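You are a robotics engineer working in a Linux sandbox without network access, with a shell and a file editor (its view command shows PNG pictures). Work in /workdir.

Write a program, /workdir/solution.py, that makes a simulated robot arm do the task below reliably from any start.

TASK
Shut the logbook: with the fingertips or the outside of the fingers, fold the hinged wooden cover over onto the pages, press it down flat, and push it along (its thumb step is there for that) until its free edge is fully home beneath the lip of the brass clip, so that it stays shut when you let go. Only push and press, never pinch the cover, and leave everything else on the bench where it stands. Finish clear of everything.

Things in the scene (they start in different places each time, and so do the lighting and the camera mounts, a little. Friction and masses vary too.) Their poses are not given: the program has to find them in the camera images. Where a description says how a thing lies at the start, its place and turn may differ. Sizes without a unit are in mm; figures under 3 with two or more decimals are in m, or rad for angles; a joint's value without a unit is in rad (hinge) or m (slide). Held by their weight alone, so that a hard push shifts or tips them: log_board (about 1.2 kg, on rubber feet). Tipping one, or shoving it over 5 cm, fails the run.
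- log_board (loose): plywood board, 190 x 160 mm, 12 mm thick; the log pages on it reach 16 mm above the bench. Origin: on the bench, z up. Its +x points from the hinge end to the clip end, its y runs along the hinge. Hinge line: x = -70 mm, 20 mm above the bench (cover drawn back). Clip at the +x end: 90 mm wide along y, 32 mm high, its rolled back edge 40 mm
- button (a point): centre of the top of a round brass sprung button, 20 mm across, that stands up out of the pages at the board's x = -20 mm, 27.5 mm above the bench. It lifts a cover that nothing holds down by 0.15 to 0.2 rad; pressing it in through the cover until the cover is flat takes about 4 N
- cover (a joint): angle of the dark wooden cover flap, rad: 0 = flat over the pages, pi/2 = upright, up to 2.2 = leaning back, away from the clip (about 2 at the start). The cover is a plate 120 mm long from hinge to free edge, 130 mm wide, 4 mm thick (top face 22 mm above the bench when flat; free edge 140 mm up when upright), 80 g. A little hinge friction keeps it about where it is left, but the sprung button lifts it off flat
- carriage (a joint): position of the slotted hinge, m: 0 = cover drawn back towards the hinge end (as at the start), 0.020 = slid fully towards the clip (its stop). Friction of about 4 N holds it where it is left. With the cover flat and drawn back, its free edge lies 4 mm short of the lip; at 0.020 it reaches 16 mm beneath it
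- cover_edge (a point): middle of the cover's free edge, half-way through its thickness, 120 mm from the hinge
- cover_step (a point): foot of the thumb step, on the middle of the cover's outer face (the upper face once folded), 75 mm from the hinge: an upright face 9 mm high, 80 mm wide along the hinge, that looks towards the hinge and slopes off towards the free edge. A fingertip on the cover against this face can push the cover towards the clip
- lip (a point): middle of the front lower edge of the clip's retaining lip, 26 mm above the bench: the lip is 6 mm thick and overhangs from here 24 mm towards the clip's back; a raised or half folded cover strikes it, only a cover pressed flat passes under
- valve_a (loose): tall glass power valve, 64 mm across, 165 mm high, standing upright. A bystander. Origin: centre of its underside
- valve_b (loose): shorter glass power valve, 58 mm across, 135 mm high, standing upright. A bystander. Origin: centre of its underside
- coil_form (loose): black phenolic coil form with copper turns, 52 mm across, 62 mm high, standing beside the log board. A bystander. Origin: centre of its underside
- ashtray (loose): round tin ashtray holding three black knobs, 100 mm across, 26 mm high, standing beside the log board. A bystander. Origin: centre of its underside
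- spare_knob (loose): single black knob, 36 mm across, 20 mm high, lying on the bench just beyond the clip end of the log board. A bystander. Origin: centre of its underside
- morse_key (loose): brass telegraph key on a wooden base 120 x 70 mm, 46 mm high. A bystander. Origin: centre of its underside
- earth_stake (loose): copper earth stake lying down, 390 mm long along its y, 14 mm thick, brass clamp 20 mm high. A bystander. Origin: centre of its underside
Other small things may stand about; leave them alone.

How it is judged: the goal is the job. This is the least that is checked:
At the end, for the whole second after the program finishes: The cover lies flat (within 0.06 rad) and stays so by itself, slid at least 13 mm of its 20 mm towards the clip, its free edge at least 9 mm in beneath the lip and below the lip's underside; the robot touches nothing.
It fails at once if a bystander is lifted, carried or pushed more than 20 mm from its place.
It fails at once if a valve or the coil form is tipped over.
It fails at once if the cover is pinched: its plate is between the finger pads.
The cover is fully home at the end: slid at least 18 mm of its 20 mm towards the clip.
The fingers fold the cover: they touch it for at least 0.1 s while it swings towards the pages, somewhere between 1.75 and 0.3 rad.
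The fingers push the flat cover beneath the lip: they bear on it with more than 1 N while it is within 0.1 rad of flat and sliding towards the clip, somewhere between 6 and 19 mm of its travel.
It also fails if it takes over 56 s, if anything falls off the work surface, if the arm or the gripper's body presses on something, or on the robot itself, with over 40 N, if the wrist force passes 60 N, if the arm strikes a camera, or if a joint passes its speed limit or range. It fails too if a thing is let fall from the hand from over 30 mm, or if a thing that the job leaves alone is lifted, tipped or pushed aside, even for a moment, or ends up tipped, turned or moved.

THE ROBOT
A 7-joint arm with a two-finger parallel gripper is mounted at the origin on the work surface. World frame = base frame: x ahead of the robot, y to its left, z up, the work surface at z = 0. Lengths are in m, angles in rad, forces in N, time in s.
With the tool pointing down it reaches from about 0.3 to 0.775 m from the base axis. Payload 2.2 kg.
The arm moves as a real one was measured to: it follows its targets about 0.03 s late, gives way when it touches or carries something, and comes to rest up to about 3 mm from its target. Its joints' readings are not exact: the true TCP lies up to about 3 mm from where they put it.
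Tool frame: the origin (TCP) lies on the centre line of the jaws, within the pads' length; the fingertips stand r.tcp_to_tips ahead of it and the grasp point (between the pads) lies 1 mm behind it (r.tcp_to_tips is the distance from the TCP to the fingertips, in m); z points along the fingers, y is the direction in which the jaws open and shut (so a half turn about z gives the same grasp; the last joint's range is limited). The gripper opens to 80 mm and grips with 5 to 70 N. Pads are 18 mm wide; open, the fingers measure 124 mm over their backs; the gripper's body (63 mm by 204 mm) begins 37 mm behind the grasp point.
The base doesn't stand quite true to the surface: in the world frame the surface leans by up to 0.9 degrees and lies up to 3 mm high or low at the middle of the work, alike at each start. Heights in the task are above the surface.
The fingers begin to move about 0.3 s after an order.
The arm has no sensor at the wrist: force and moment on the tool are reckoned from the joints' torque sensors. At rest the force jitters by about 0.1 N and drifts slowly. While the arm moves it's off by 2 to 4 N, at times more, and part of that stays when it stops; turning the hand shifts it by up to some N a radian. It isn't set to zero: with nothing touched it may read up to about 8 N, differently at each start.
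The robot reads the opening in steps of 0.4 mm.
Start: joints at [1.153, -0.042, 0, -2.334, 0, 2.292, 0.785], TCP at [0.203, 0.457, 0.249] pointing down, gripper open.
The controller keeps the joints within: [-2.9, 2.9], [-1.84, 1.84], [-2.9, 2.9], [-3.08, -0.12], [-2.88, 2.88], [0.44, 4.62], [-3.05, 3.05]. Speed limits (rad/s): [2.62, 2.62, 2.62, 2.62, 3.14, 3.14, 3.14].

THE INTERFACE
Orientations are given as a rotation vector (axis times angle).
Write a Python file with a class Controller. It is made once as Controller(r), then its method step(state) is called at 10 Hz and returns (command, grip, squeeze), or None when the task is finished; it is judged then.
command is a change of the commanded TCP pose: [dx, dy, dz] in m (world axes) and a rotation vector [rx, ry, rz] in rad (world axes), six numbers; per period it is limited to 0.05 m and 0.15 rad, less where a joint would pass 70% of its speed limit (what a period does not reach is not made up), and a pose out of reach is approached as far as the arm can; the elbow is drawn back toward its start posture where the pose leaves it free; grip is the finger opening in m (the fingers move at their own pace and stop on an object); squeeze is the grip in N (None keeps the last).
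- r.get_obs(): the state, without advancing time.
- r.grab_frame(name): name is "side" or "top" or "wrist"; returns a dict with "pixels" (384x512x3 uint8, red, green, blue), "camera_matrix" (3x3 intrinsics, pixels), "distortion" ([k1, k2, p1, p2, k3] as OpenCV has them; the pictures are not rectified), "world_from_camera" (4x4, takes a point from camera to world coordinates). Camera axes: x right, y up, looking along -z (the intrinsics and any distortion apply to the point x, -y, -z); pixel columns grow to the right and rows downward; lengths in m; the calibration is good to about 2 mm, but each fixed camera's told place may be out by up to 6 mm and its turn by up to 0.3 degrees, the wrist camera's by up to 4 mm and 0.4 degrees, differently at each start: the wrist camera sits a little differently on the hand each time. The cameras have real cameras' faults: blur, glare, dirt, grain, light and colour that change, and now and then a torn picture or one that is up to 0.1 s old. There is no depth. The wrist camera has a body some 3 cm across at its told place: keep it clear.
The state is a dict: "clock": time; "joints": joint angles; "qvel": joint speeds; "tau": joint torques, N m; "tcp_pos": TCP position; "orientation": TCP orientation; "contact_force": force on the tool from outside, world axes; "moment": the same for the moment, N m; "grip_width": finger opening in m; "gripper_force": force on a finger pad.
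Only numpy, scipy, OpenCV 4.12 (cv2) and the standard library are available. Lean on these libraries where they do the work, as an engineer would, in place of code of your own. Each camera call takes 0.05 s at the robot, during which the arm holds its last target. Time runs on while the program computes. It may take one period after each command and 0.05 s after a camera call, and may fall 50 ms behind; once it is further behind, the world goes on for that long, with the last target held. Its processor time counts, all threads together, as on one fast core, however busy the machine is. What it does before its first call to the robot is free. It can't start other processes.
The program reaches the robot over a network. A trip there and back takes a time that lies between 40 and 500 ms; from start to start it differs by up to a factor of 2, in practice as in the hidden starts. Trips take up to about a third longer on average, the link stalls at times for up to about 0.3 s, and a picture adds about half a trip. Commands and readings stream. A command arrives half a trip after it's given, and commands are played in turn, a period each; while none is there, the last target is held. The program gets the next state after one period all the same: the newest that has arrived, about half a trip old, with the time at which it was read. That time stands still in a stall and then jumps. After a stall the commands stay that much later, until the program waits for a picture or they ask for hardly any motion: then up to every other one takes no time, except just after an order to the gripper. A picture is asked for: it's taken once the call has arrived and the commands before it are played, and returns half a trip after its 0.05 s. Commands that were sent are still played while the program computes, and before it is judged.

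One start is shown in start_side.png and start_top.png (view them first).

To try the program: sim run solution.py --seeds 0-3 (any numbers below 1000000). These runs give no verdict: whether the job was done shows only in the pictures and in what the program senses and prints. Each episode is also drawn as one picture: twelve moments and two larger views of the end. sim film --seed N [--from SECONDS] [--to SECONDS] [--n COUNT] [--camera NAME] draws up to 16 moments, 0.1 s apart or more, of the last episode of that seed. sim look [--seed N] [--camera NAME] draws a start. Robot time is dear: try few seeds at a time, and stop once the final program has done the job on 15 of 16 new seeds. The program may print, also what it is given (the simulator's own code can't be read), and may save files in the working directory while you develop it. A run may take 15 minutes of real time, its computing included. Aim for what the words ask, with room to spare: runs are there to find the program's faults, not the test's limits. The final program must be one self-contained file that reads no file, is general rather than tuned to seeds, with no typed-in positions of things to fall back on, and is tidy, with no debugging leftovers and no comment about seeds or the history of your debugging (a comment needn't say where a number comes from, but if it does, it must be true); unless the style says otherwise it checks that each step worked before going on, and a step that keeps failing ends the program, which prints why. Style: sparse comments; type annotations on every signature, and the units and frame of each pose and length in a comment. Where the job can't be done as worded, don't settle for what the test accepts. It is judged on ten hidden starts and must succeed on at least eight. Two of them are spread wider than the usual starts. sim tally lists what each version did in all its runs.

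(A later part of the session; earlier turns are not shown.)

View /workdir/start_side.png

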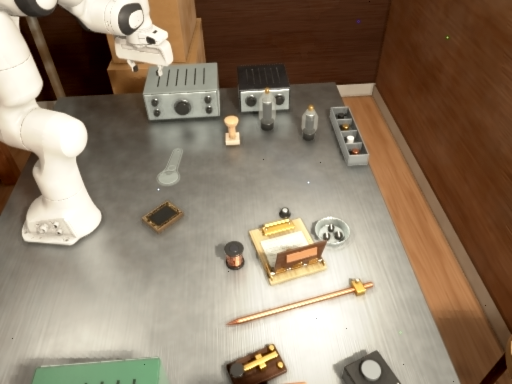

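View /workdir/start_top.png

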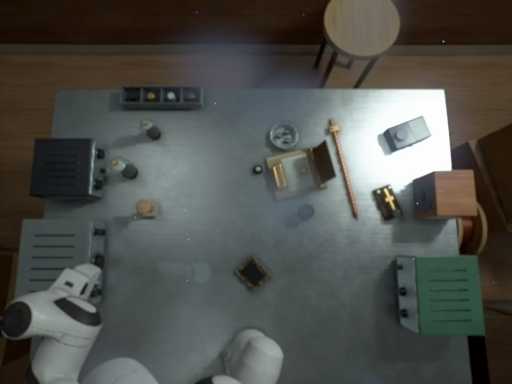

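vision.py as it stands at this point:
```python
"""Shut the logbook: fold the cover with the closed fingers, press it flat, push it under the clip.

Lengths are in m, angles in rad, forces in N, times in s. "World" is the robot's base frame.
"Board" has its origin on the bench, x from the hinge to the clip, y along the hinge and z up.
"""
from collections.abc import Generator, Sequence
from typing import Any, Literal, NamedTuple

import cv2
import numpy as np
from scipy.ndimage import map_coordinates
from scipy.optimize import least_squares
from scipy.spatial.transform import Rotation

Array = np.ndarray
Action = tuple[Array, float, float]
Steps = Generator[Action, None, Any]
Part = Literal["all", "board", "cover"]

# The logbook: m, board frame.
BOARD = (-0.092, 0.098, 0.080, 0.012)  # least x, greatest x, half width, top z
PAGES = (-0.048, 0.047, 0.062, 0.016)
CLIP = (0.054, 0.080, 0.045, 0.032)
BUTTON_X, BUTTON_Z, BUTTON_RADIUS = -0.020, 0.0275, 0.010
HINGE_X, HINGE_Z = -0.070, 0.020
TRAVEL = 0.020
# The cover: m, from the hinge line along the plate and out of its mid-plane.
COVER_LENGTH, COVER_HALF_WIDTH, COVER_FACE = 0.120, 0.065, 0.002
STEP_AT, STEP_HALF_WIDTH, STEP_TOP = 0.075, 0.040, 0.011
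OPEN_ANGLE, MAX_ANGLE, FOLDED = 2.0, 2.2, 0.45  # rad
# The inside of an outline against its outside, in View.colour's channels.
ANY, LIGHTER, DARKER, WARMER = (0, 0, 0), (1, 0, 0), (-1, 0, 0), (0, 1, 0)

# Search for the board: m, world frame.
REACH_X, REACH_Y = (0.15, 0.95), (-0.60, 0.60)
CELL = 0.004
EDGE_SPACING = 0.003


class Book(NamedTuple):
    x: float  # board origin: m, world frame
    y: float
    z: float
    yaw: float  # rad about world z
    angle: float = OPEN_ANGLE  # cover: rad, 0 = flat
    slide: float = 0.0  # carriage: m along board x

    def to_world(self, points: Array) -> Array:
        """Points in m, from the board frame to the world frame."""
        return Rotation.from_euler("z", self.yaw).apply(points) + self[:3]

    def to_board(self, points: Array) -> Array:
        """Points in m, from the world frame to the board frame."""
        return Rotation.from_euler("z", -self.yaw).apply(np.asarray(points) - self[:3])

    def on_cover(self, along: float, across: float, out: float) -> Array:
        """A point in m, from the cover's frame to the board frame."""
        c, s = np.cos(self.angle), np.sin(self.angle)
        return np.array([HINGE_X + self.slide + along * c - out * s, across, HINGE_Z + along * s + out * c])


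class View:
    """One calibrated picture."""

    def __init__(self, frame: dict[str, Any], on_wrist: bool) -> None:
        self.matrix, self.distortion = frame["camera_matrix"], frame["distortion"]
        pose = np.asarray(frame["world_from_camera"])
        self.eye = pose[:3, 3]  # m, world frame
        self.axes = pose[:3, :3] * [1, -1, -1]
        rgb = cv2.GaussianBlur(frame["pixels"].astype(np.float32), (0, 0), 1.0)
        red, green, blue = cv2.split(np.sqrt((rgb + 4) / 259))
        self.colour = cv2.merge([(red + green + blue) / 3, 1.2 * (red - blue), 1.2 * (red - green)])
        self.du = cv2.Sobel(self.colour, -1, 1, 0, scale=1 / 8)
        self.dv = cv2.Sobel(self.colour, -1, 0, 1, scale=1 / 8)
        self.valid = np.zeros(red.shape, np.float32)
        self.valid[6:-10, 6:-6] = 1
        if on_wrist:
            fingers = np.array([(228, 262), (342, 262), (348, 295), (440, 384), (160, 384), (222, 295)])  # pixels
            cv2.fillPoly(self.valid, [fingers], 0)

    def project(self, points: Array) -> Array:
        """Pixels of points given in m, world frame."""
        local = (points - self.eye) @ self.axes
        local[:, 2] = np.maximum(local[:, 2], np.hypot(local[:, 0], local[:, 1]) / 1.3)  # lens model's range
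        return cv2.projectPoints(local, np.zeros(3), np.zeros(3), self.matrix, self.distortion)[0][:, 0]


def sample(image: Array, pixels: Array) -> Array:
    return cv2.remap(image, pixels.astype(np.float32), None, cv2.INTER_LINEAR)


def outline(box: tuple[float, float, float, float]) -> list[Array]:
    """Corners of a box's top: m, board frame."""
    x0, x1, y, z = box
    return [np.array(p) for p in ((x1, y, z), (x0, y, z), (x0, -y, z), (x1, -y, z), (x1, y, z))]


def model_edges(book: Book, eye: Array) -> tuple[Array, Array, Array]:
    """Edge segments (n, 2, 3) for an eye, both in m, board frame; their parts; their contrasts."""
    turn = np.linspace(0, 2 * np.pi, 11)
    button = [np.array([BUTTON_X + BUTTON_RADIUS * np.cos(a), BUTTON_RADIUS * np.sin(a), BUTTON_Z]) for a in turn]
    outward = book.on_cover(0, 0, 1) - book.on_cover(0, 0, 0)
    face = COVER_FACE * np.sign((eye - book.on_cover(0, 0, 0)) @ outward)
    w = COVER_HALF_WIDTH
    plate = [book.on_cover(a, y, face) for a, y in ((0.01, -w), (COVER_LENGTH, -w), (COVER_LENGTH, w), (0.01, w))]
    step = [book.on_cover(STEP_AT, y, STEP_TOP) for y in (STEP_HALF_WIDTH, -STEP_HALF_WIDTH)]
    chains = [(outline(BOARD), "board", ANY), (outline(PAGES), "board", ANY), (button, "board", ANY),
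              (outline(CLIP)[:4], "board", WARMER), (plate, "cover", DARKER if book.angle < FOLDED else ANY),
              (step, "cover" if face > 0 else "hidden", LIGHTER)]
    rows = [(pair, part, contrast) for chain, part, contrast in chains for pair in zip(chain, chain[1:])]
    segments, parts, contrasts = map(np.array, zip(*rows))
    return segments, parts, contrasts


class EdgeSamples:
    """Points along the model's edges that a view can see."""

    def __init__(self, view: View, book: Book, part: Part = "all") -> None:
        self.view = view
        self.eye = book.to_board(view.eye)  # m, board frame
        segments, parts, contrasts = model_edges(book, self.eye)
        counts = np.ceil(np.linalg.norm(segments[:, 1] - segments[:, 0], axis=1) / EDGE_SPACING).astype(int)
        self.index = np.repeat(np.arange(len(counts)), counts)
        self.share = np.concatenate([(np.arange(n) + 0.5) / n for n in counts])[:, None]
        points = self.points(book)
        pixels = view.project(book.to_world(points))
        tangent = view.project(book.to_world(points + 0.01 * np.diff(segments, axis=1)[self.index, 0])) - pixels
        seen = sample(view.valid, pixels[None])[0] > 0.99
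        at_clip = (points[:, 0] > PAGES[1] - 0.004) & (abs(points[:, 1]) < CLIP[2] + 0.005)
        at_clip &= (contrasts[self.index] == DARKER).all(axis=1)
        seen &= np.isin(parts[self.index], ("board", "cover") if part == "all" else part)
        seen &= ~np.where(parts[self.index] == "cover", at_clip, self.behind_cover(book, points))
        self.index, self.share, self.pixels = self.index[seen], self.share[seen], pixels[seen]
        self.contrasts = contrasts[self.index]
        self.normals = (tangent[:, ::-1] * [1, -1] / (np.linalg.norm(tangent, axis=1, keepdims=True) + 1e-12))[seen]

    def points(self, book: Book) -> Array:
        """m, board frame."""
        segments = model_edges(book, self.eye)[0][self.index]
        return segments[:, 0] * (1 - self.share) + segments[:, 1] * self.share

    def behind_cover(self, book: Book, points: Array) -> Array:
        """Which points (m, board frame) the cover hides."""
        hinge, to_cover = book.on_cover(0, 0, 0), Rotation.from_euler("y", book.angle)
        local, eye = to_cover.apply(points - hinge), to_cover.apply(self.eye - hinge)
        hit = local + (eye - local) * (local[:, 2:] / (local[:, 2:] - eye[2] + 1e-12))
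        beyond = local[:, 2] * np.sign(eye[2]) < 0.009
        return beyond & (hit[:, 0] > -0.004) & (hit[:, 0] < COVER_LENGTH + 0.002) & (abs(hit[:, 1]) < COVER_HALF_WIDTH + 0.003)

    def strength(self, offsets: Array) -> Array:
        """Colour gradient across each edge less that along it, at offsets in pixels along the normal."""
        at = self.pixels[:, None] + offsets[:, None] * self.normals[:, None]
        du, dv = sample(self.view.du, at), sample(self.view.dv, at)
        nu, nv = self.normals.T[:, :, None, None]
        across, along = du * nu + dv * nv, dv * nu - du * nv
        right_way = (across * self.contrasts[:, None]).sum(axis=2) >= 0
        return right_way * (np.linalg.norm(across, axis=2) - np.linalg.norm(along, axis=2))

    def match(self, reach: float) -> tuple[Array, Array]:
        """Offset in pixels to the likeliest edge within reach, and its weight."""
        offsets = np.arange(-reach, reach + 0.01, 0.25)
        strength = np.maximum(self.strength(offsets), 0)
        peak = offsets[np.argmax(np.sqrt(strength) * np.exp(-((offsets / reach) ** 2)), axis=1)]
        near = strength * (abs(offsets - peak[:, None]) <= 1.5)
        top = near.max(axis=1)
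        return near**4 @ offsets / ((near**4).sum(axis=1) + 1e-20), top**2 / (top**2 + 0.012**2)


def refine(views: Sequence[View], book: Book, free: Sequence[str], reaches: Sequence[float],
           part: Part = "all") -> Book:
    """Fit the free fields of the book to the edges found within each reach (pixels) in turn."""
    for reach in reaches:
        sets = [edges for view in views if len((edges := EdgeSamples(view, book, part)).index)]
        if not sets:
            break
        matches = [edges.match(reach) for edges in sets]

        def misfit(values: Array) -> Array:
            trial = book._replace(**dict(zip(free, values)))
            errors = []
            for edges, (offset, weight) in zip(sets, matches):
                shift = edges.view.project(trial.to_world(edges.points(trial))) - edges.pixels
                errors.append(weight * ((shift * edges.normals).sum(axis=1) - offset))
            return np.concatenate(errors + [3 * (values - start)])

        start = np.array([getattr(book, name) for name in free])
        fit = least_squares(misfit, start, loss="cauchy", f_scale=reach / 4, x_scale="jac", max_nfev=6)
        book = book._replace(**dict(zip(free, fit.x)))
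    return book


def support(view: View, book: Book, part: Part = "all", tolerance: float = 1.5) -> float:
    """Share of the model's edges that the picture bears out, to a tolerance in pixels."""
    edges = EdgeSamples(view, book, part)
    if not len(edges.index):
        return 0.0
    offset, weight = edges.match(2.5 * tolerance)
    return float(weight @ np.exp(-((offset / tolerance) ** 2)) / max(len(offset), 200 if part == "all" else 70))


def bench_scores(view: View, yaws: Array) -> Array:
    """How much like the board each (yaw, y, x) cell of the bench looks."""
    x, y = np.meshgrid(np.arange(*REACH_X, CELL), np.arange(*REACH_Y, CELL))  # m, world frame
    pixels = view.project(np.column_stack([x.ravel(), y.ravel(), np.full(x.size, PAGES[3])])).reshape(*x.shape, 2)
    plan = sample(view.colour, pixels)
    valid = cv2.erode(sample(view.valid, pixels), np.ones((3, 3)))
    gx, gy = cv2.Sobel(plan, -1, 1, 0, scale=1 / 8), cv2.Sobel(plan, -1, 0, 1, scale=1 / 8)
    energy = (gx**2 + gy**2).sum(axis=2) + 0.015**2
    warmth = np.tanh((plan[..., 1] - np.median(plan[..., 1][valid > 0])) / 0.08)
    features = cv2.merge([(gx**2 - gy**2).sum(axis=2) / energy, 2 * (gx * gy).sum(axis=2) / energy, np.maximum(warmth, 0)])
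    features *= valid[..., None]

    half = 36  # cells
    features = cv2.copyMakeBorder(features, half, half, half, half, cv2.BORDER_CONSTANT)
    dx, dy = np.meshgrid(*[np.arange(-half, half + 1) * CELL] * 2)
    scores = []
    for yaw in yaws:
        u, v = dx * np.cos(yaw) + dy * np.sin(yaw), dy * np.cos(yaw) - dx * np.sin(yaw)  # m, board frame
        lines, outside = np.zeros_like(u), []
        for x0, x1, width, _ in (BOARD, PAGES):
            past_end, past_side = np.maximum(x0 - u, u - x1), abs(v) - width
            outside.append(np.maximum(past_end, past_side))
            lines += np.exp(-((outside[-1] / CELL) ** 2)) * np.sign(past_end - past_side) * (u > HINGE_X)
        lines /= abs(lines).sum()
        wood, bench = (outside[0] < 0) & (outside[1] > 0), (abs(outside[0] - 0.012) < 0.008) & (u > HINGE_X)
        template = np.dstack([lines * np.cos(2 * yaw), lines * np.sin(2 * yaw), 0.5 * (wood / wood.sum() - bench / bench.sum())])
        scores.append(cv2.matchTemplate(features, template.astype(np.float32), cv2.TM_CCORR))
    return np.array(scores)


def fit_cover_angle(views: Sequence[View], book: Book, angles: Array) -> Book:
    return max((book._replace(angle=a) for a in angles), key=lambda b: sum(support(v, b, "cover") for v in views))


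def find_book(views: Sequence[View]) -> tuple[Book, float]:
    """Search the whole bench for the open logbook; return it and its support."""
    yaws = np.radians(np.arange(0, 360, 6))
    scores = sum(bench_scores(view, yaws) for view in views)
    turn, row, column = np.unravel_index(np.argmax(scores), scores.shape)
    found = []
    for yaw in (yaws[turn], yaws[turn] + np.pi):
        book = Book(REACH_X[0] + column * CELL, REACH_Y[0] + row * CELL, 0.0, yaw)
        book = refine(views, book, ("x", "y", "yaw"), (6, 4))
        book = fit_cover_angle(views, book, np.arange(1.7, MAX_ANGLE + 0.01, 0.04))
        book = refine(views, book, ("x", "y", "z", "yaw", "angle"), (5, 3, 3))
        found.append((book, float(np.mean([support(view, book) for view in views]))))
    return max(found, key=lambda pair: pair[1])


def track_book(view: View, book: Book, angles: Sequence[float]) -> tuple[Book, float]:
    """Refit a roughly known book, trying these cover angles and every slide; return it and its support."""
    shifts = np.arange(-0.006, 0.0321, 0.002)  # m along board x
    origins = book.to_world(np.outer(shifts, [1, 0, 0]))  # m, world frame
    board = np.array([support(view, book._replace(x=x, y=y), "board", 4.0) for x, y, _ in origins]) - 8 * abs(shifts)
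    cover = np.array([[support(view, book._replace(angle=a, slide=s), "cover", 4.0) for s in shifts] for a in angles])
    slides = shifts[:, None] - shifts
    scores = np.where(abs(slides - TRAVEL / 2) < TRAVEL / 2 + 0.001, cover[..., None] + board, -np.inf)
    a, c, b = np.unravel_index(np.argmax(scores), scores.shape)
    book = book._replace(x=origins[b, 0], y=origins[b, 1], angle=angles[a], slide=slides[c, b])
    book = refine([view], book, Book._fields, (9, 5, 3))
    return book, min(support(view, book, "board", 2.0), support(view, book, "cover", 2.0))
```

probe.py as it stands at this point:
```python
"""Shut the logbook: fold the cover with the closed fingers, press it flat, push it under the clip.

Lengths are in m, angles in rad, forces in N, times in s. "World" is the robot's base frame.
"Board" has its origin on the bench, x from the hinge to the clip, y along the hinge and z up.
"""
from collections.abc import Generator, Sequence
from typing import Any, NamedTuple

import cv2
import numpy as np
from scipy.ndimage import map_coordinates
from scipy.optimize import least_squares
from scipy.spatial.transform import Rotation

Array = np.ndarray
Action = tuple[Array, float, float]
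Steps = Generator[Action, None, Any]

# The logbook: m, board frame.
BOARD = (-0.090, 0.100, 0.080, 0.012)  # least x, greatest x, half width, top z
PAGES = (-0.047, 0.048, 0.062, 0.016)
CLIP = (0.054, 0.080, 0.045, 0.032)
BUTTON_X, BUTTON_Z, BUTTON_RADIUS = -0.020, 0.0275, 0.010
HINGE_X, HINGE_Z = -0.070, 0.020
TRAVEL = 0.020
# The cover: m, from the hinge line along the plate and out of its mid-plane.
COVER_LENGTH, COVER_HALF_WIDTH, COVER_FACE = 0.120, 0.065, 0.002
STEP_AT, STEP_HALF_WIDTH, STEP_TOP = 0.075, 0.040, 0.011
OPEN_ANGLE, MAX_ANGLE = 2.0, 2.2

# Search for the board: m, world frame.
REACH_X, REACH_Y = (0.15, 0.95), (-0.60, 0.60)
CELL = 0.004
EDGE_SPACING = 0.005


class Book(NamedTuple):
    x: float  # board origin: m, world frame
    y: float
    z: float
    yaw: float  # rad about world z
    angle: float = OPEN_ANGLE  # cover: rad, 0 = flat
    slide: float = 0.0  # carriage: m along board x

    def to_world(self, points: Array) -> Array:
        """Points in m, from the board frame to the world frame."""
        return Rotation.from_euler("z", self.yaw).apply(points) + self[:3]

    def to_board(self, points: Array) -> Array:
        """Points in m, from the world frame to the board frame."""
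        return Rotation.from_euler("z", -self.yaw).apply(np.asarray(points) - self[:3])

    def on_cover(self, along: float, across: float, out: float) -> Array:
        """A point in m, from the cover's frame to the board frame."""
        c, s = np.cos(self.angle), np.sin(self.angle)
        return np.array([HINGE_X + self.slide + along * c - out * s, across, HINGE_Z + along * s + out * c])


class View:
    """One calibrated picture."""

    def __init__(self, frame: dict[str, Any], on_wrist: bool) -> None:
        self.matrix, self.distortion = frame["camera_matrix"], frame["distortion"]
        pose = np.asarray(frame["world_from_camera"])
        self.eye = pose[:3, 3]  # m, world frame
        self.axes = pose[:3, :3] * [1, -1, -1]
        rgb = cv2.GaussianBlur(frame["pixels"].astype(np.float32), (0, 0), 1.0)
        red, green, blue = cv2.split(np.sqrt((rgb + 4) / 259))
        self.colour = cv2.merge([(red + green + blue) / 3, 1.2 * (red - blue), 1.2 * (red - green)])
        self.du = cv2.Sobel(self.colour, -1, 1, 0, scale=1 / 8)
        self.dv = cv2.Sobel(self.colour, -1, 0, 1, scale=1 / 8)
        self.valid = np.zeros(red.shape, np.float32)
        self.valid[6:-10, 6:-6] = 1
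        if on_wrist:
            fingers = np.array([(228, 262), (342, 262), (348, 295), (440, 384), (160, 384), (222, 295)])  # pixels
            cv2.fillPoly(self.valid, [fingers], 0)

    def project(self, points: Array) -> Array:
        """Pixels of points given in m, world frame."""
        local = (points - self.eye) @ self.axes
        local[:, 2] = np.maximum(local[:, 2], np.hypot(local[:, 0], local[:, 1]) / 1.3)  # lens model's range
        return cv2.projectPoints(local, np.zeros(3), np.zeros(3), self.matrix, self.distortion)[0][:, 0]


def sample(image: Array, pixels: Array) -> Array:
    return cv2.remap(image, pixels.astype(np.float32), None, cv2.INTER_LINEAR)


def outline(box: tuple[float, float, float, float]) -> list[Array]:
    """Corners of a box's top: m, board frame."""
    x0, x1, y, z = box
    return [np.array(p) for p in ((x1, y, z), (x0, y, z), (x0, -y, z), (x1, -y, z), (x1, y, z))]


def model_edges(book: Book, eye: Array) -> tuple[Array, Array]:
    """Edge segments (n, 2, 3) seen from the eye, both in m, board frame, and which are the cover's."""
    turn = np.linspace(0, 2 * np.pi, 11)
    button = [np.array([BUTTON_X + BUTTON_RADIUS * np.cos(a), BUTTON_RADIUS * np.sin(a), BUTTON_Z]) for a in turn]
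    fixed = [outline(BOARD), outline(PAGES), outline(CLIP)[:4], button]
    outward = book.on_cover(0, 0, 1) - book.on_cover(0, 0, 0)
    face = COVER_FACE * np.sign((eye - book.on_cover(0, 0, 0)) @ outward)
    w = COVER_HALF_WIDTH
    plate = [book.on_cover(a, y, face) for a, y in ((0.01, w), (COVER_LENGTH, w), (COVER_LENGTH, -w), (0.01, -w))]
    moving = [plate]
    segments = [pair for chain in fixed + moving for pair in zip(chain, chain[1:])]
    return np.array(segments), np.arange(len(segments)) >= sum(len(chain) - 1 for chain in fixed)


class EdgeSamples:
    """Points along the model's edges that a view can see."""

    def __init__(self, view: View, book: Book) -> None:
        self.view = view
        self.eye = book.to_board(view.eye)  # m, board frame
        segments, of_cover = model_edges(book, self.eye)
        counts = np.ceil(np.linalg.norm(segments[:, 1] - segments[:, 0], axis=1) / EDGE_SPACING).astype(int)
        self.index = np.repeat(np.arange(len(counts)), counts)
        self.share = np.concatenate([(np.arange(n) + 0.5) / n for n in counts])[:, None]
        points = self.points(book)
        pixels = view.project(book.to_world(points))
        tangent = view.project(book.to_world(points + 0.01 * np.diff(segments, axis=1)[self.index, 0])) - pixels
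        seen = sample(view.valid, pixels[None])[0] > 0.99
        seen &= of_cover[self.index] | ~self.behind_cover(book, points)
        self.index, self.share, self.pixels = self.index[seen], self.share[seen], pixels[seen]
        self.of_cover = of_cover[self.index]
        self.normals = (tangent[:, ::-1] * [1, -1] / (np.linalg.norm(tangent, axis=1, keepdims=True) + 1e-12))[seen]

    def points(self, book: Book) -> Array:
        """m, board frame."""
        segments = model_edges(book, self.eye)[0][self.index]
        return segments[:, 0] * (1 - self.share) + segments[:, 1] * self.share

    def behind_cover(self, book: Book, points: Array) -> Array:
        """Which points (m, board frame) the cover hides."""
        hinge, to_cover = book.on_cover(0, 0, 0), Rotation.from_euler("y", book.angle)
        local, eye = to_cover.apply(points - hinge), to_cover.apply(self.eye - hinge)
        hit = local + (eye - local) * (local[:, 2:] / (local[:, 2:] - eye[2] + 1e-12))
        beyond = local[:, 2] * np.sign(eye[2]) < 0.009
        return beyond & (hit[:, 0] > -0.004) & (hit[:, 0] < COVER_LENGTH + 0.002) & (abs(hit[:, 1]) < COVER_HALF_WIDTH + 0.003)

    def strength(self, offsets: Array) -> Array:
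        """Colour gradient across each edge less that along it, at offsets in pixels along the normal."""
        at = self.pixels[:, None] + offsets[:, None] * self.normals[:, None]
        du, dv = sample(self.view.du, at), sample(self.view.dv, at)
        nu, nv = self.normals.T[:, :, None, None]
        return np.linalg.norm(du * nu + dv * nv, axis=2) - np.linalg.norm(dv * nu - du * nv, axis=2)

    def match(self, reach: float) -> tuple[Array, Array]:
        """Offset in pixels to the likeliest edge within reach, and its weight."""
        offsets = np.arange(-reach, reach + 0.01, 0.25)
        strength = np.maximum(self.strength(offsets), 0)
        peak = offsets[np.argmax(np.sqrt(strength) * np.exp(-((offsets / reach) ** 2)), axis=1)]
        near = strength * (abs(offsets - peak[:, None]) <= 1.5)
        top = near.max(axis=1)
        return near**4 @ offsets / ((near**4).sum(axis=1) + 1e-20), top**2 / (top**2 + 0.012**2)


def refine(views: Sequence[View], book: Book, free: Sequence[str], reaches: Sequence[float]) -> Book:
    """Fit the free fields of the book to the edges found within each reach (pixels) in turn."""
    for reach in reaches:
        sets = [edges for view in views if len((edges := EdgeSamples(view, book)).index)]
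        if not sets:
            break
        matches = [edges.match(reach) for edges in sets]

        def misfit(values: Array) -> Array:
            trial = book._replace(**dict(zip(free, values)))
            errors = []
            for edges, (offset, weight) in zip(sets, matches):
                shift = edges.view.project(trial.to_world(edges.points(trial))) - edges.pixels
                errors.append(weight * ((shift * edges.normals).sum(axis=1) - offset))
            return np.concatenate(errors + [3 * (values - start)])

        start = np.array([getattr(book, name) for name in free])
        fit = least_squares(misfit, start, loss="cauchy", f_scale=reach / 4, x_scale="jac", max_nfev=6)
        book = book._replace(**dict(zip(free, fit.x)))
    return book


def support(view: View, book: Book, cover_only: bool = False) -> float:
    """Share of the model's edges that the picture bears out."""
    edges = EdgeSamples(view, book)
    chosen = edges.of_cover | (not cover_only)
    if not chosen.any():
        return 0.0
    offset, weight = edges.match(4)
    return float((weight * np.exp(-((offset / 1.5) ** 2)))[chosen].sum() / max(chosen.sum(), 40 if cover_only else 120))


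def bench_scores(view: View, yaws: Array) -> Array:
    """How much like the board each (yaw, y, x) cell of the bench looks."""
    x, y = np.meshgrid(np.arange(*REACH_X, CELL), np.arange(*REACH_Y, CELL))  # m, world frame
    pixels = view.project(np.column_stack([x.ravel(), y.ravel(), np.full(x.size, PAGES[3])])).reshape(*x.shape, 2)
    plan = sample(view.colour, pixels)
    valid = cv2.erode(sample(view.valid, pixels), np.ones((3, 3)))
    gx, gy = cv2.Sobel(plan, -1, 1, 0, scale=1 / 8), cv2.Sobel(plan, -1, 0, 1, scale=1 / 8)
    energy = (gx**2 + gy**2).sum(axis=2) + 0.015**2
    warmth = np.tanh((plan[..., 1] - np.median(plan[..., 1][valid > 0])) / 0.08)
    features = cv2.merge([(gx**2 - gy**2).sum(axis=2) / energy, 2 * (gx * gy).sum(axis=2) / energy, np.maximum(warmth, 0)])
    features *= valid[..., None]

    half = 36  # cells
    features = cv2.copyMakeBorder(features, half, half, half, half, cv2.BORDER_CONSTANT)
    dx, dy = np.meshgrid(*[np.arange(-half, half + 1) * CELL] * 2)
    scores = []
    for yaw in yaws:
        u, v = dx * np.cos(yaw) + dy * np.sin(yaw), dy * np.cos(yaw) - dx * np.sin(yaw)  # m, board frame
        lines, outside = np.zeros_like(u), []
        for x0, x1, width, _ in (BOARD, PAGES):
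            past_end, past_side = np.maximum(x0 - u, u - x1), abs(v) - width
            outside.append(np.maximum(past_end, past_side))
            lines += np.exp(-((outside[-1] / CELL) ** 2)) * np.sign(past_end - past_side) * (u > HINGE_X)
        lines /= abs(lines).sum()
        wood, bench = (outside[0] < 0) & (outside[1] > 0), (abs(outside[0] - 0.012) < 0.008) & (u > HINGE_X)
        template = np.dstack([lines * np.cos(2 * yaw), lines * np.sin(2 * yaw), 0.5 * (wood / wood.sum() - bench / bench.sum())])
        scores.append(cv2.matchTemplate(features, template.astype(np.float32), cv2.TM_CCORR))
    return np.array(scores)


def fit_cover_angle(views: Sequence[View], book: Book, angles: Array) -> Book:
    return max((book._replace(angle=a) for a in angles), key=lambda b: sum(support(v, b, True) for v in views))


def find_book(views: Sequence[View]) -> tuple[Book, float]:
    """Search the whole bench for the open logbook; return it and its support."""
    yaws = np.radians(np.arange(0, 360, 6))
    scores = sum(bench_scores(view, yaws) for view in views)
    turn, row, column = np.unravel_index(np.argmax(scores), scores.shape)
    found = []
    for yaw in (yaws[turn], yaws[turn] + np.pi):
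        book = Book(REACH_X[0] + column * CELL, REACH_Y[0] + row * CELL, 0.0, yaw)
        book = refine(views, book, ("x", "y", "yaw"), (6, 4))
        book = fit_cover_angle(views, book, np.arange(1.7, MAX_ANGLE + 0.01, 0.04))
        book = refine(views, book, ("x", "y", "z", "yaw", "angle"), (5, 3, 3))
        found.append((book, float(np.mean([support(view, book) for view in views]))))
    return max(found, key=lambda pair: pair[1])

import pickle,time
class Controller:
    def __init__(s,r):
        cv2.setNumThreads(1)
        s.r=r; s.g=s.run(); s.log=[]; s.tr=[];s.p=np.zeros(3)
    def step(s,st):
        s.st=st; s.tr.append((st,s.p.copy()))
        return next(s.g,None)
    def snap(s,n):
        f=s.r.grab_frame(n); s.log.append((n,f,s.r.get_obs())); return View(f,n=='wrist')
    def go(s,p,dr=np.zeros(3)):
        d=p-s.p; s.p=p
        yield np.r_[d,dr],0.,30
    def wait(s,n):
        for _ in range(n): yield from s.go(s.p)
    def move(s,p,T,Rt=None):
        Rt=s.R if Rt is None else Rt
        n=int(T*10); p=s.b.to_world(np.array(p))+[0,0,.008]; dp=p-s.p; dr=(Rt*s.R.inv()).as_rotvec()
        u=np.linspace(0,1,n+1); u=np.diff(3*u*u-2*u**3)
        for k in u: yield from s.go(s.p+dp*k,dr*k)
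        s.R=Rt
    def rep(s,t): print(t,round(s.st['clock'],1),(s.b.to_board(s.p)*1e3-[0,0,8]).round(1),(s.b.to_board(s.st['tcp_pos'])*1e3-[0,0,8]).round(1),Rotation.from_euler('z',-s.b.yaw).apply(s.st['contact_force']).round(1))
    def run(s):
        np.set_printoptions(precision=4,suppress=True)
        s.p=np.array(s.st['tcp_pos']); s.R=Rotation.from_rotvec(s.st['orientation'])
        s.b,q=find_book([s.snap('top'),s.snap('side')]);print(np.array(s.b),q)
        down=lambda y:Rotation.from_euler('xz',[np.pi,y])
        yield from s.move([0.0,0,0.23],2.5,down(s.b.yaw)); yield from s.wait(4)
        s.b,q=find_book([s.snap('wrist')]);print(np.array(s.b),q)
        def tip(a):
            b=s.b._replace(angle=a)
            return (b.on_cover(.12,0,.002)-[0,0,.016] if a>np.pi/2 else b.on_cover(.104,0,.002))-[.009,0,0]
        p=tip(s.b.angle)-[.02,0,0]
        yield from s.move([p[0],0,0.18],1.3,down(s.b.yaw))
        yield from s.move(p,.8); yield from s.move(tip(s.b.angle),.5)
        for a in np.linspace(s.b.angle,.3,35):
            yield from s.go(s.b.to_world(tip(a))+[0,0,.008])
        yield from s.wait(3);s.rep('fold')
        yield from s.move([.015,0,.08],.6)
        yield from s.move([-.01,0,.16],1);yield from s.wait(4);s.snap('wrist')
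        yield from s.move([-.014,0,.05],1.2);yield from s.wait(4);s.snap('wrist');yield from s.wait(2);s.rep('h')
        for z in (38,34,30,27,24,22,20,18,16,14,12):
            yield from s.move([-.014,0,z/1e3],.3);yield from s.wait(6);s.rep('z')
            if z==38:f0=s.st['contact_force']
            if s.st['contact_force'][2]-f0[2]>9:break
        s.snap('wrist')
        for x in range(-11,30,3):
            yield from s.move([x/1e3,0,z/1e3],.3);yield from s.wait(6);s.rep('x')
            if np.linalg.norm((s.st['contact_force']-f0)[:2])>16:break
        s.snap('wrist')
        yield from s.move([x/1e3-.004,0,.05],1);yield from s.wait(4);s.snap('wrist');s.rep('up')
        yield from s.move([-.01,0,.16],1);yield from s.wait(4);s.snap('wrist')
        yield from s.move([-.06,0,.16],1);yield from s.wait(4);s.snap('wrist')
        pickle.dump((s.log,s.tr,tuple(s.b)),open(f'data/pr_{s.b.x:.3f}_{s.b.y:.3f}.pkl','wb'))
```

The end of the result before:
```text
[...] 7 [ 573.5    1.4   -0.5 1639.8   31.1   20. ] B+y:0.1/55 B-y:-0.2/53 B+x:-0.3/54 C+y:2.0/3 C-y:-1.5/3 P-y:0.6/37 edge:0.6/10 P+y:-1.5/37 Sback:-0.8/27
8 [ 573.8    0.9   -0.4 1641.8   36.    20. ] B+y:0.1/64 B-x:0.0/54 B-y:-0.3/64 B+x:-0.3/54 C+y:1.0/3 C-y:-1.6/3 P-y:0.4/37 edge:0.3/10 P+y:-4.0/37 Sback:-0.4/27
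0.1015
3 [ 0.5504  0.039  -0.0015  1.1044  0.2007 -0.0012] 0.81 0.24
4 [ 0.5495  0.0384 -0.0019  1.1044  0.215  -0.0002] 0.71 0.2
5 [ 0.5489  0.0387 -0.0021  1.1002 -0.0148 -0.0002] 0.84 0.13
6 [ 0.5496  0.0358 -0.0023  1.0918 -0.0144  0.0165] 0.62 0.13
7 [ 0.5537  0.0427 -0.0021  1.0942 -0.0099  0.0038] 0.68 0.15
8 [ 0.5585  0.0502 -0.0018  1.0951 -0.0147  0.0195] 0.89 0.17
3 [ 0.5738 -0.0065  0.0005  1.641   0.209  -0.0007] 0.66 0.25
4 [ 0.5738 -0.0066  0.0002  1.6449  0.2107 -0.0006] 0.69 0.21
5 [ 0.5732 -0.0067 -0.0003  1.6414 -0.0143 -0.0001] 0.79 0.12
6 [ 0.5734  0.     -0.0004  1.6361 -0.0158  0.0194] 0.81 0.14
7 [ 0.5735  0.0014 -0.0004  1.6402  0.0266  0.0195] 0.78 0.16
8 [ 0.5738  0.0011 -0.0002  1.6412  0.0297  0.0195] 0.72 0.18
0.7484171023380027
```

```bash
cd /workdir; python3 - <<'E'
s=open('vision.py').read()
s=s.replace("Any, Literal, NamedTuple","Any, NamedTuple").replace('Part = Literal["all", "board", "cover"]\n','')
s=s.replace("# Search for the board","FIXED, MOVING = (\"base\", \"clip\"), (\"plate\", \"step\")\nEDGE_SPACING = 0.003  # m between samples on a model edge\n\n# Search for the board").replace("CELL = 0.004\nEDGE_SPACING = 0.003\n",'''CELL = 0.004

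# Fingertip positions: m, board frame.
OVERVIEWS = ((-0.010, 0.0, 0.240), (0.020, 0.040, 0.300), (-0.020, -0.040, 0.330), (0.0, 0.0, 0.260))
INSPECTIONS = ((0.0, 0.0, 0.160), (0.020, 0.030, 0.190), (-0.010, -0.030, 0.170))
# Lengths in m, along the board's axes.
FINGER_FRONT = 0.009  # from the fingers' centre line to the face that pushes
FOLD_OVERLAP = 0.016  # of the fingertips inside the free edge
LANDING_GAP = 0.008  # between the fingers and the thumb step
PRESS_DEPTH = 0.007  # of the target below the cover; the arm's give turns it into force
TUCKED, HOME = 0.008, 0.019  # least slide that counts as beneath the lip, and as home
BOARD_DRIFT_LIMIT = 0.012

PERIOD, DEADLINE = 0.1, 50.0  # s
SQUEEZE, FORCE_LIMIT = 30.0, 35.0  # N
''')
s=s.replace('part: Part = "all"','parts: Sequence[str] = FIXED + MOVING').replace("book, part)","book, parts)")
a=s.index("    chains = ");b=s.index("    rows = [")
s=s[:a]+'''    chains = [(outline(BOARD), "base", ANY), (outline(PAGES), "base", ANY), (button, "base", ANY),
              (outline(CLIP)[:4], "clip", WARMER), (plate, "plate", DARKER if book.angle < FOLDED else ANY),
              (step, "step" if face > 0 else "hidden", LIGHTER)]
'''+s[b:]
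s=s.replace("segments, parts, contrasts = model_edges","segments, names, contrasts = model_edges")
s=s.replace('np.isin(parts[self.index], ("board", "cover") if part == "all" else part)','np.isin(names[self.index], parts)').replace('parts[self.index] == "cover"','np.isin(names[self.index], MOVING)')
s=s.replace('max(len(offset), 200 if part == "all" else 70)','(len(offset) + 3)')
s=s.replace('support(view, book, "board", 2.0), support(view, book, "cover", 2.0)','support(view, book, ["clip"], 2.5), support(view, book, ["step"], 2.5)')
s=s.replace('"board", 4.0','FIXED, 4.0').replace('"cover", 4.0','MOVING, 4.0').replace('b, "cover")','b, MOVING)').replace("0.0321","0.0381")
s+='''

def fold_point(book: Book, angle: float) -> Array:
    """Fingertip position (m, board frame) that holds the cover at an angle."""
    book = book._replace(angle=angle)
    if angle > np.pi / 2:
        return book.on_cover(COVER_LENGTH, 0, COVER_FACE) - [FINGER_FRONT, 0, FOLD_OVERLAP]
    return book.on_cover(COVER_LENGTH - FOLD_OVERLAP, 0, COVER_FACE) - [FINGER_FRONT, 0, 0]


class StepFailed(Exception):
    """A step did not work, and may be tried again."""


class GiveUp(Exception):
    """The job cannot go on."""


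class Controller:
    def __init__(self, r: Any) -> None:
        cv2.setNumThreads(1)
        self.robot = r
        self.state = r.get_obs()
        self.to_tcp = np.array([0, 0, r.tcp_to_tips])  # from the fingertips: m, world frame
        self.target = self.state["tcp_pos"] - self.to_tcp  # commanded fingertips: m, world frame
        self.rotation = Rotation.from_rotvec(self.state["orientation"])  # commanded, world frame
        self.free_force = np.array(self.state["contact_force"])  # N, world frame
        self.book: Book | None = None
        self.script = self.run()

    def step(self, state: dict[str, Any]) -> Action | None:
        self.state = state
        return next(self.script, None)

    def tips(self) -> Array:
        """Measured fingertip position: m, board frame."""
        return self.book.to_board(self.state["tcp_pos"] - self.to_tcp)

    def aim(self) -> Array:
        """Commanded fingertip position: m, board frame."""
        return self.book.to_board(self.target)

    def send(self, target: Array, turn: Sequence[float] = (0, 0, 0)) -> Steps:
        """One period: fingertips to the target (m), hand turned by a rotation vector (rad), world frame."""
        change = target - self.target
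        if change[2] <= 0 and np.linalg.norm(self.state["contact_force"] - self.free_force) > FORCE_LIMIT:
            raise StepFailed("the hand met too much force")
        self.target = target
        yield np.concatenate([change, turn]), 0.0, SQUEEZE

    def move(self, goal: Sequence[float], speed: float, yaw: float | None = None) -> Steps:
        """Fingertips straight to the goal (m, board frame) at a mean speed in m/s; hand to a world yaw (rad)."""
        start, end = self.target, self.book.to_world(np.array(goal))  # m, world frame
        rotation = self.rotation if yaw is None else Rotation.from_euler("xz", [np.pi, yaw])
        turn = (rotation * self.rotation.inv()).as_rotvec()
        duration = max(np.linalg.norm(end - start) / speed, np.linalg.norm(turn) / 0.7) + 0.3
        t = np.linspace(0, 1, round(duration / PERIOD) + 1)
        shares = 3 * t**2 - 2 * t**3
        for before, share in zip(shares, shares[1:]):
            yield from self.send(start + share * (end - start), (share - before) * turn)
        self.rotation = rotation

    def look(self) -> Steps:
        """Come to rest and return a wrist view; the state is then up to date with every command."""
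        if self.state["clock"] > DEADLINE:
            raise GiveUp("time has run out")
        for _ in range(3):
            yield from self.send(self.target)
        view = View(self.robot.grab_frame("wrist"), on_wrist=True)
        self.state = self.robot.get_obs()
        return view

    def locate(self) -> Steps:
        """Find the book with the fixed cameras, then measure it from above with the wrist camera."""
        found = []
        while len(found) < 2 and all(quality < 0.45 for _, quality in found):
            found.append(find_book([View(self.robot.grab_frame(name), on_wrist=False) for name in ("top", "side")]))
        self.book = max(found, key=lambda pair: pair[1])[0]
        heading = self.rotation.as_euler("xyz")[2]
        for spot in OVERVIEWS:
            least_turn = (self.book.yaw - heading + np.pi / 2) % np.pi - np.pi / 2
            yield from self.move(spot, 0.22, heading + least_turn)
            book, quality = find_book([(yield from self.look())])
            if quality > 0.5:
                centred = np.linalg.norm(self.book.to_board(book[:3])) < 0.03
                self.book = book
                if centred and abs(book.z) < 0.012:
                    return
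        raise GiveUp("the logbook was not found")

    def inspect(self) -> Steps:
        """Rise clear and measure the book with nothing touching it."""
        yield from self.move([self.tips()[0] - 0.001, self.aim()[1], self.aim()[2] + 0.030], 0.06)
        for spot in INSPECTIONS:
            yield from self.move(spot, 0.15)
            view = yield from self.look()
            book, quality = track_book(view, self.book, np.arange(0, FOLDED, 0.1))
            if quality < 0.4:
                book = fit_cover_angle([view], self.book, np.arange(FOLDED, MAX_ANGLE + 0.01, 0.02))
                quality = support(view, book, MOVING)
            if quality >= 0.4:
                self.book = book
                return
        raise GiveUp("the cover cannot be made out")

    def measure_pressed(self, felt_slide: float) -> Steps:
        """Measure the cover under the fingers; failing that, go by the slide that the arm felt (m)."""
        for _ in range(2):
            book, quality = track_book((yield from self.look()), self.book, (0.0, 0.06, 0.12))
            if quality >= 0.4:
                self.book = book
                return
        self.book = self.book._replace(angle=0.0, slide=min(felt_slide, TRAVEL))

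    def fold(self) -> Steps:
        """Come down behind the cover and sweep it over onto the button."""
        touch = fold_point(self.book, self.book.angle)  # m, board frame
        behind = fold_point(self.book, self.book.angle + 0.1) - [0.012, 0, 0]
        yield from self.move([behind[0], 0, 0.190], 0.15, self.book.yaw)
        yield from self.move(behind, 0.12)
        yield from self.move(touch, 0.06)
        for angle in np.arange(self.book.angle, 0.3, -0.045):
            yield from self.send(self.book.to_world(fold_point(self.book, angle)))

    def press(self, x: float, flat_z: float) -> Steps:
        """Bear down at x on a cover that is flat at about flat_z: m, board frame."""
        yield from self.move([x, 0, flat_z - PRESS_DEPTH], 0.03)
        yield from self.measure_pressed(self.book.slide)
        shortfall = PRESS_DEPTH - (self.tips() - self.aim())[2]  # m
        if abs(shortfall) > 0.001:
            yield from self.move(self.aim() - [0, 0, shortfall], 0.02)
            yield from self.measure_pressed(self.book.slide)

    def push(self, distance: float) -> Steps:
        """Move the pressing fingers by a distance in m along board x and measure the outcome."""
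        start = self.tips()[0]  # m, board frame
        yield from self.move(self.aim() + [distance, 0, 0], 0.012)
        yield from self.look()
        yield from self.measure_pressed(self.book.slide + self.tips()[0] - start)

    def step_x(self) -> float:
        """Fingertip x at which the fingers meet the flat cover's thumb step: m, board frame."""
        return HINGE_X + self.book.slide + STEP_AT - FINGER_FRONT

    def flatten(self) -> Steps:
        """Press the cover flat, just behind the thumb step."""
        x = self.step_x() - LANDING_GAP  # m, board frame
        yield from self.move([x, 0, self.book.on_cover(STEP_AT, 0, STEP_TOP)[2] + 0.005], 0.12, self.book.yaw)
        yield from self.press(x, HINGE_Z + COVER_FACE)
        if self.book.angle > 0.06:
            if self.book.slide > 0.002:
                yield from self.push(-self.book.slide - 0.004)
            raise StepFailed("the cover did not go flat")

    def tuck(self) -> Steps:
        """Start the free edge under the lip; return by how much the arm lags while sliding it (m)."""
        for _ in range(3):
            if self.book.slide < TUCKED:
                yield from self.push(TUCKED - self.book.slide + 0.006)
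        if self.book.slide < TUCKED or self.book.angle > 0.06:
            raise StepFailed("the cover's edge did not pass beneath the lip")
        return float(np.clip((self.aim() - self.tips())[0], 0.001, 0.006))

    def push_home(self, lag: float) -> Steps:
        """While the lip holds the cover, close up to the thumb step; then push on it to the stop. Lag is in m."""
        x, _, flat_z = self.tips()  # m, board frame
        yield from self.move([x, 0, flat_z + 0.005], 0.03)
        yield from self.move([self.step_x() + 0.003, 0, flat_z + 0.005], 0.015)
        yield from self.press(self.aim()[0], flat_z)
        yield from self.push(TRAVEL - self.book.slide + lag - (self.aim() - self.tips())[0] + 0.001)
        for _ in range(2):
            if self.book.slide < HOME:
                yield from self.move(self.aim() - [0, 0, 0.0015], 0.02)
                yield from self.push(TRAVEL - self.book.slide + 0.001)

    def shut(self) -> Steps:
        reason = ""
        for _ in range(4):
            try:
                if self.book.angle > FOLDED:
                    reason = "the cover did not fold over"
                    yield from self.fold()
                else:
                    reason = "the cover did not stay home"
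                    yield from self.flatten()
                    yield from self.push_home((yield from self.tuck()))
            except StepFailed as failure:
                reason = str(failure)
                print(f"Setback: {reason}.")
            yield from self.inspect()
            if self.book.angle < 0.08 and self.book.slide > HOME - 0.0005:
                return
        raise GiveUp(reason)

    def run(self) -> Steps:
        try:
            yield from self.locate()
            yield from self.shut()
            print(f"Shut: the cover is slid {1000 * self.book.slide:.1f} mm and lies at {self.book.angle:.3f} rad.")
        except (GiveUp, StepFailed) as failure:
            print(f"Stopped: {failure}.")
            yield from self.move(self.aim() + [0, 0, 0.080], 0.12)
'''
# one picture per push: the felt slide is worked out after it
s=s.replace('''    def measure_pressed(self, felt_slide: float) -> Steps:
        """Measure the cover under the fingers; failing that, go by the slide that the arm felt (m)."""''','''    def measure_pressed(self, pushed_from: float | None = None) -> Steps:
        """Measure the cover under the fingers; if unseen, go by their travel from an x in m, board frame."""''')
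s=s.replace('''        self.book = self.book._replace(angle=0.0, slide=min(felt_slide, TRAVEL))''','''        travel = 0.0 if pushed_from is None else self.tips()[0] - pushed_from  # m
        self.book = self.book._replace(angle=0.0, slide=min(self.book.slide + travel, TRAVEL))''')
s=s.replace('''        yield from self.look()
        yield from self.measure_pressed(self.book.slide + self.tips()[0] - start)
''','''        yield from self.measure_pressed(start)
''').replace('''        start = self.tips()[0]  # m, board frame
''','''        if -self.book.to_board(self.first_place)[0] > BOARD_DRIFT_LIMIT:
            raise GiveUp("the board slides on the bench")
        start = self.tips()[0]  # m, board frame
''').replace('''        self.script = self.run()''','''        self.first_place = np.zeros(3)  # board origin once located: m, world frame
        self.script = self.run()''').replace('''0.012:
                    return''','''0.012:
                    self.first_place = np.array(book[:3])
                    return''')
open('solution.py','w').write(s)
E
cat > dbg_tail.py <<'E'

import pickle
np.set_printoptions(precision=1,suppress=True,linewidth=200)
_C=Controller;_f=find_book;_t=track_book;LOG=[];CUR=[]
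def _rep(n,b,q,prior=None):
    c=CUR[0];LOG.append((n,tuple(b),q,prior))
    x=f" aim{c.aim()*1e3} tip{c.tips()*1e3} F{Rotation.from_euler('z',-b.yaw).apply(c.state['contact_force']-c.free_force)}" if n=='trk' else ''
    print(f"{c.state['clock']:.1f} {n} {np.array(b)*1e3} q{q:.2f}"+x);return b,q
def find_book(v): return _rep('find',*_f(v))
def track_book(v,b,a): return _rep('trk',*_t(v,b,a),(tuple(b),tuple(a)))
class RW:
    def __init__(s,r): s.r=r;s.tcp_to_tips=r.tcp_to_tips;s.get_obs=r.get_obs
    def grab_frame(s,n):
        f=s.r.grab_frame(n);LOG.append((n,f));return f
class Controller(_C):
    def __init__(s,r): super().__init__(RW(r));CUR[:]=[s];LOG.clear()
    def step(s,st):
        a=super().step(st)
        if a is None:
            n=f'data/r_{s.first_place[0]:.4f}_{s.first_place[1]:.4f}.pkl';print(n);pickle.dump(LOG,open(n,'wb'))
        return a
E
cat solution.py dbg_tail.py > dbg.py; sim run dbg.py --seeds 3-6
```

```text
seed 3: ran (31.92 s, 3.76 s of it while the program computed)
  peaks (forces smoothed over 0.04 s; joint_speed as a share of its limit): {'wrist_N': 18.34, 'joint_speed': 0.28}
  printed:
    0.0 find [ 575.5  -15.    -0.7 1634.4 1775.1    0. ] q0.63
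    5.3 find [ 574.    -6.2   -0.6 1649.4 1811.5    0. ] q0.85
    14.2 trk [ 573.8   -6.4    0.6 1642.7  208.7   -0.6] q0.88 aim[ -0.   0. 160.] tip[  0.9  -0.3 160.3] F[ 0.3  0.8 -1.3]
    18.0 trk [ 573.2   -6.7   -0.4 1641.8  -13.9    0. ] q0.66 aim[-12.6  -0.   15. ] tip[-10.7   0.5  19.1] F[2.8 3.6 7.8]
    19.1 trk [ 573.2   -6.7   -0.4 1641.9  -17.1    0. ] q0.66 aim[-12.3  -0.6  13.1] tip[-10.4  -0.1  19.5] F[ 3.1  4.8 12.9]
    21.3 trk [ 573.1   -6.4   -0.5 1641.6  -19.4    7.6] q0.66 aim[ 1.7 -0.7 13.2] tip[-2.3 -0.6 19.3] F[-5.3  7.5 14.4]
    22.9 trk [ 573.1   -6.4   -0.5 1642.3  -19.6   14. ] q0.66 aim[ 7.8 -0.7 13.2] tip[ 3.8 -0.5 19.2] F[-5.   7.4 15.2]
    25.9 trk [ 572.9   -6.1   -0.5 1638.9  -19.7   14.1] q0.60 aim[13.   0.  12.3] tip[10.3 -0.9 19.3] F[-3.3  3.5 13.2]
    27.6 trk [ 572.9   -5.9   -0.5 1640.2  -20.7   19.4] q0.64 aim[20.9 -0.2 12.2] tip[15.5 -1.3 19.1] F[-8.4  4.2 13.3]
    30.2 trk [ 573.6   -6.2    0.2 1644.5   21.8   19.2] q0.89 aim[  0.   0. 160.] tip[  0.7  -0.5 160.4] F[ 0.3  0.5 -0.6]
    Shut: the cover is slid 19.2 mm and lies at 0.022 rad.
    data/r_0.5740_-0.0062.pkl
seed 4: ran (33.1 s, 4.0 s of it while the program computed)
  peaks (forces smoothed over 0.04 s; joint_speed as a share of its limit): {'wrist_N': 17.61, 'joint_speed': 0.2}
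  printed:
    0.0 find [ 615.3   -2.8   -5.6 7381.6 1953.6    0. ] q0.65
    5.3 find [ 618.9    1.4   -5.6 1100.3 1999.7    0. ] q0.89
    14.9 trk [ 618.8    1.4   -5.1 1098.9  201.    -1.2] q0.83 aim[  0.   0. 160.] tip[  0.7   0.5 160.2] F[ 2.  -0.8  0.4]
    18.5 trk [ 623.9   12.8   -6.  1094.1   57.2   -9. ] q0.13 aim[-13.2  -0.   15. ] tip[-11.9   0.7  23.4] F[ 0.7  3.8 17.6]
    19.2 trk [ 616.3   -2.    -6.  1094.7  -17.3    3.4] q0.66 aim[-13.2  -0.   15. ] tip[-11.9   0.7  23.4] F[ 1.1  3.8 17.7]
    20.3 trk [ 616.4   -2.    -6.  1094.8  -17.2    3.4] q0.65 aim[-9.1 -0.7 17.3] tip[-7.8 -0.  24.4] F[ 0.9  4.4 17.2]
    22.2 trk [ 618.1    1.3   -6.  1095.2  -17.1    7. ] q0.67 aim[ 1.5 -0.7 17.3] tip[-0.3 -0.1 24.4] F[-3.1  5.1 16.6]
    23.8 trk [ 618.2    1.3   -6.1 1096.3  -18.2   18.8] q0.71 aim[ 4.8 -0.6 17.3] tip[ 3.  -0.1 24.4] F[-4.4  5.  16.5]
    27.2 trk [ 618.3    1.5   -6.1 1095.2  -18.    19.5] q0.38 aim[17.8  0.  17.4] tip[15.1 -0.1 24.2] F[-4.7  3.8 14.8]
    27.9 trk [ 618.3    1.5   -6.1 1095.2  -18.    19.5] q0.42 aim[17.8  0.  17.4] tip[15.1 -0.1 24.2] F[-4.7  3.7 15. ]
    28.9 trk [ 618.3    1.5   -6.1 1095.3  -18.1   19.5] q0.41 aim[18.2  0.  17.4] tip[15.  -0.1 24.2] F[-6.   3.7 15. ]
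    31.4 trk [ 618.7    1.4   -5.2 1098.1   17.7   19.4] q0.89 aim[  0.   0. 160.] tip[  0.8   0.2 160. ] F[ 0.6 -0.1 -1.2]
    Shut: the cover is slid 19.4 mm and lies at 0.018 rad.
    data/r_0.6189_0.0014.pkl
seed 5: ran (31.36 s, 3.52 s of it while the program computed)
  peaks (forces smoothed over 0.04 s; joint_speed as a share of its limit): {'wrist_N': 16.7, 'joint_speed': 0.27}
  printed:
    0.0 find [ 638.3   28.3   -1.1 7597.7 1747.1    0. ] q0.64
    5.8 find [ 642.3   36.3   -4.6 1320.5 1791.9    0. ] q0.83
    14.8 trk [ 641.8   36.4   -4.1 1315.6  204.8   -1.4] q0.88 aim[  0.   0. 160.] tip[  0.7   0.3 160.1] F[-0.7  0.1 -0.6]
    18.6 trk [ 640.2   35.    -4.6 1316.8  -27.3   -0.3] q0.40 aim[-13.4  -0.   15. ] tip[-11.9   0.6  22.2] F[-0.7  4.1 13.5]
    20.9 trk [ 640.2   35.    -4.6 1316.8    0.    16. ] q0.25 aim[ 2.7 -1.1 15.6] tip[ 0.3 -0.7 22.6] F[-6.3  4.9 15.2]
    21.7 trk [ 640.2   35.    -4.6 1316.8    0.    12. ] q0.24 aim[ 2.7 -1.1 15.6] tip[ 0.3 -0.7 22.6] F[-6.   4.6 15. ]
    24.8 trk [ 641.1   38.4   -4.8 1313.   -18.7    9.8] q0.73 aim[ 9.  -0.  15.6] tip[ 6.8 -0.1 22.6] F[-6.1  3.6 14. ]
    26.9 trk [ 641.2   38.7   -4.7 1313.1  -20.4   19.5] q0.69 aim[17.   0.  15.8] tip[13.4 -0.1 22.6] F[-8.   3.7 14.2]
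    29.6 trk [ 642.4   38.9   -4.1 1316.1   22.6   19.3] q0.89 aim[  0.   0. 160.] tip[  0.8  -0.1 160.1] F[-0.7 -0.3 -0.1]
    Shut: the cover is slid 19.3 mm and lies at 0.023 rad.
    data/r_0.6423_0.0363.pkl
seed 6: ran (32.34 s, 3.52 s of it while the program computed)
  peaks (forces smoothed over 0.04 s; joint_speed as a share of its limit): {'wrist_N': 18.26, 'joint_speed': 0.25}
  printed:
    0.0 find [ 495.1   54.7    8.1 1409.7 2083.8    0. ] q0.62
    4.9 find [ 494.7   60.2    1.6 1421.  2149.3    0. ] q0.87
    15.3 trk [ 494.6   60.     1.8 1419.9  217.9   -0.8] q0.79 aim[  0.   0. 160.] tip[  0.9  -0.4 159.7] F[0.2 1.4 0.8]
    19.1 trk [ 493.8   60.     1.3 1421.1   -9.3   -0.8] q0.71 aim[-12.8  -0.   15. ] tip[-11.3   0.5  18.9] F[1.4 4.  9.4]
    20.5 trk [ 493.7   59.9    1.1 1420.6  -11.5   -0.7] q0.71 aim[-12.7  -0.7  12.3] tip[-11.1  -0.3  18.7] F[ 0.9  6.1 16.4]
    22.8 trk [ 493.6   60.1    1.6 1414.   -16.4    9.7] q0.68 aim[ 2.2 -0.8 12.5] tip[-0.6 -0.6 18.7] F[-4.9  7.2 16.1]
    25.9 trk [ 493.6   60.2    1.5 1416.   -17.2   10.2] q0.64 aim[ 8.7  0.  11.3] tip[ 6.3 -0.3 17.9] F[-4.5  5.2 16.8]
    27.9 trk [ 493.6   60.3    1.5 1414.8  -18.6   19.6] q0.59 aim[19.8 -0.  11.4] tip[15.6 -0.4 17.9] F[-8.7  5.3 17.2]
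    30.6 trk [ 494.6   59.8    1.9 1418.9   27.8   19.7] q0.87 aim[  0.   0. 160.] tip[  1.   -0.  160.5] F[-0.3  1.7 -0.5]
    Shut: the cover is slid 19.7 mm and lies at 0.028 rad.
    data/r_0.4947_0.0602.pkl
seed 3 drawn, picture: /workdir/pics/film_8_3.png
seed 4 drawn, picture: /workdir/pics/film_8_4.png
seed 5 drawn, picture: /workdir/pics/film_8_5.png
seed 6 drawn, picture: /workdir/pics/film_8_6.png
4 run
```

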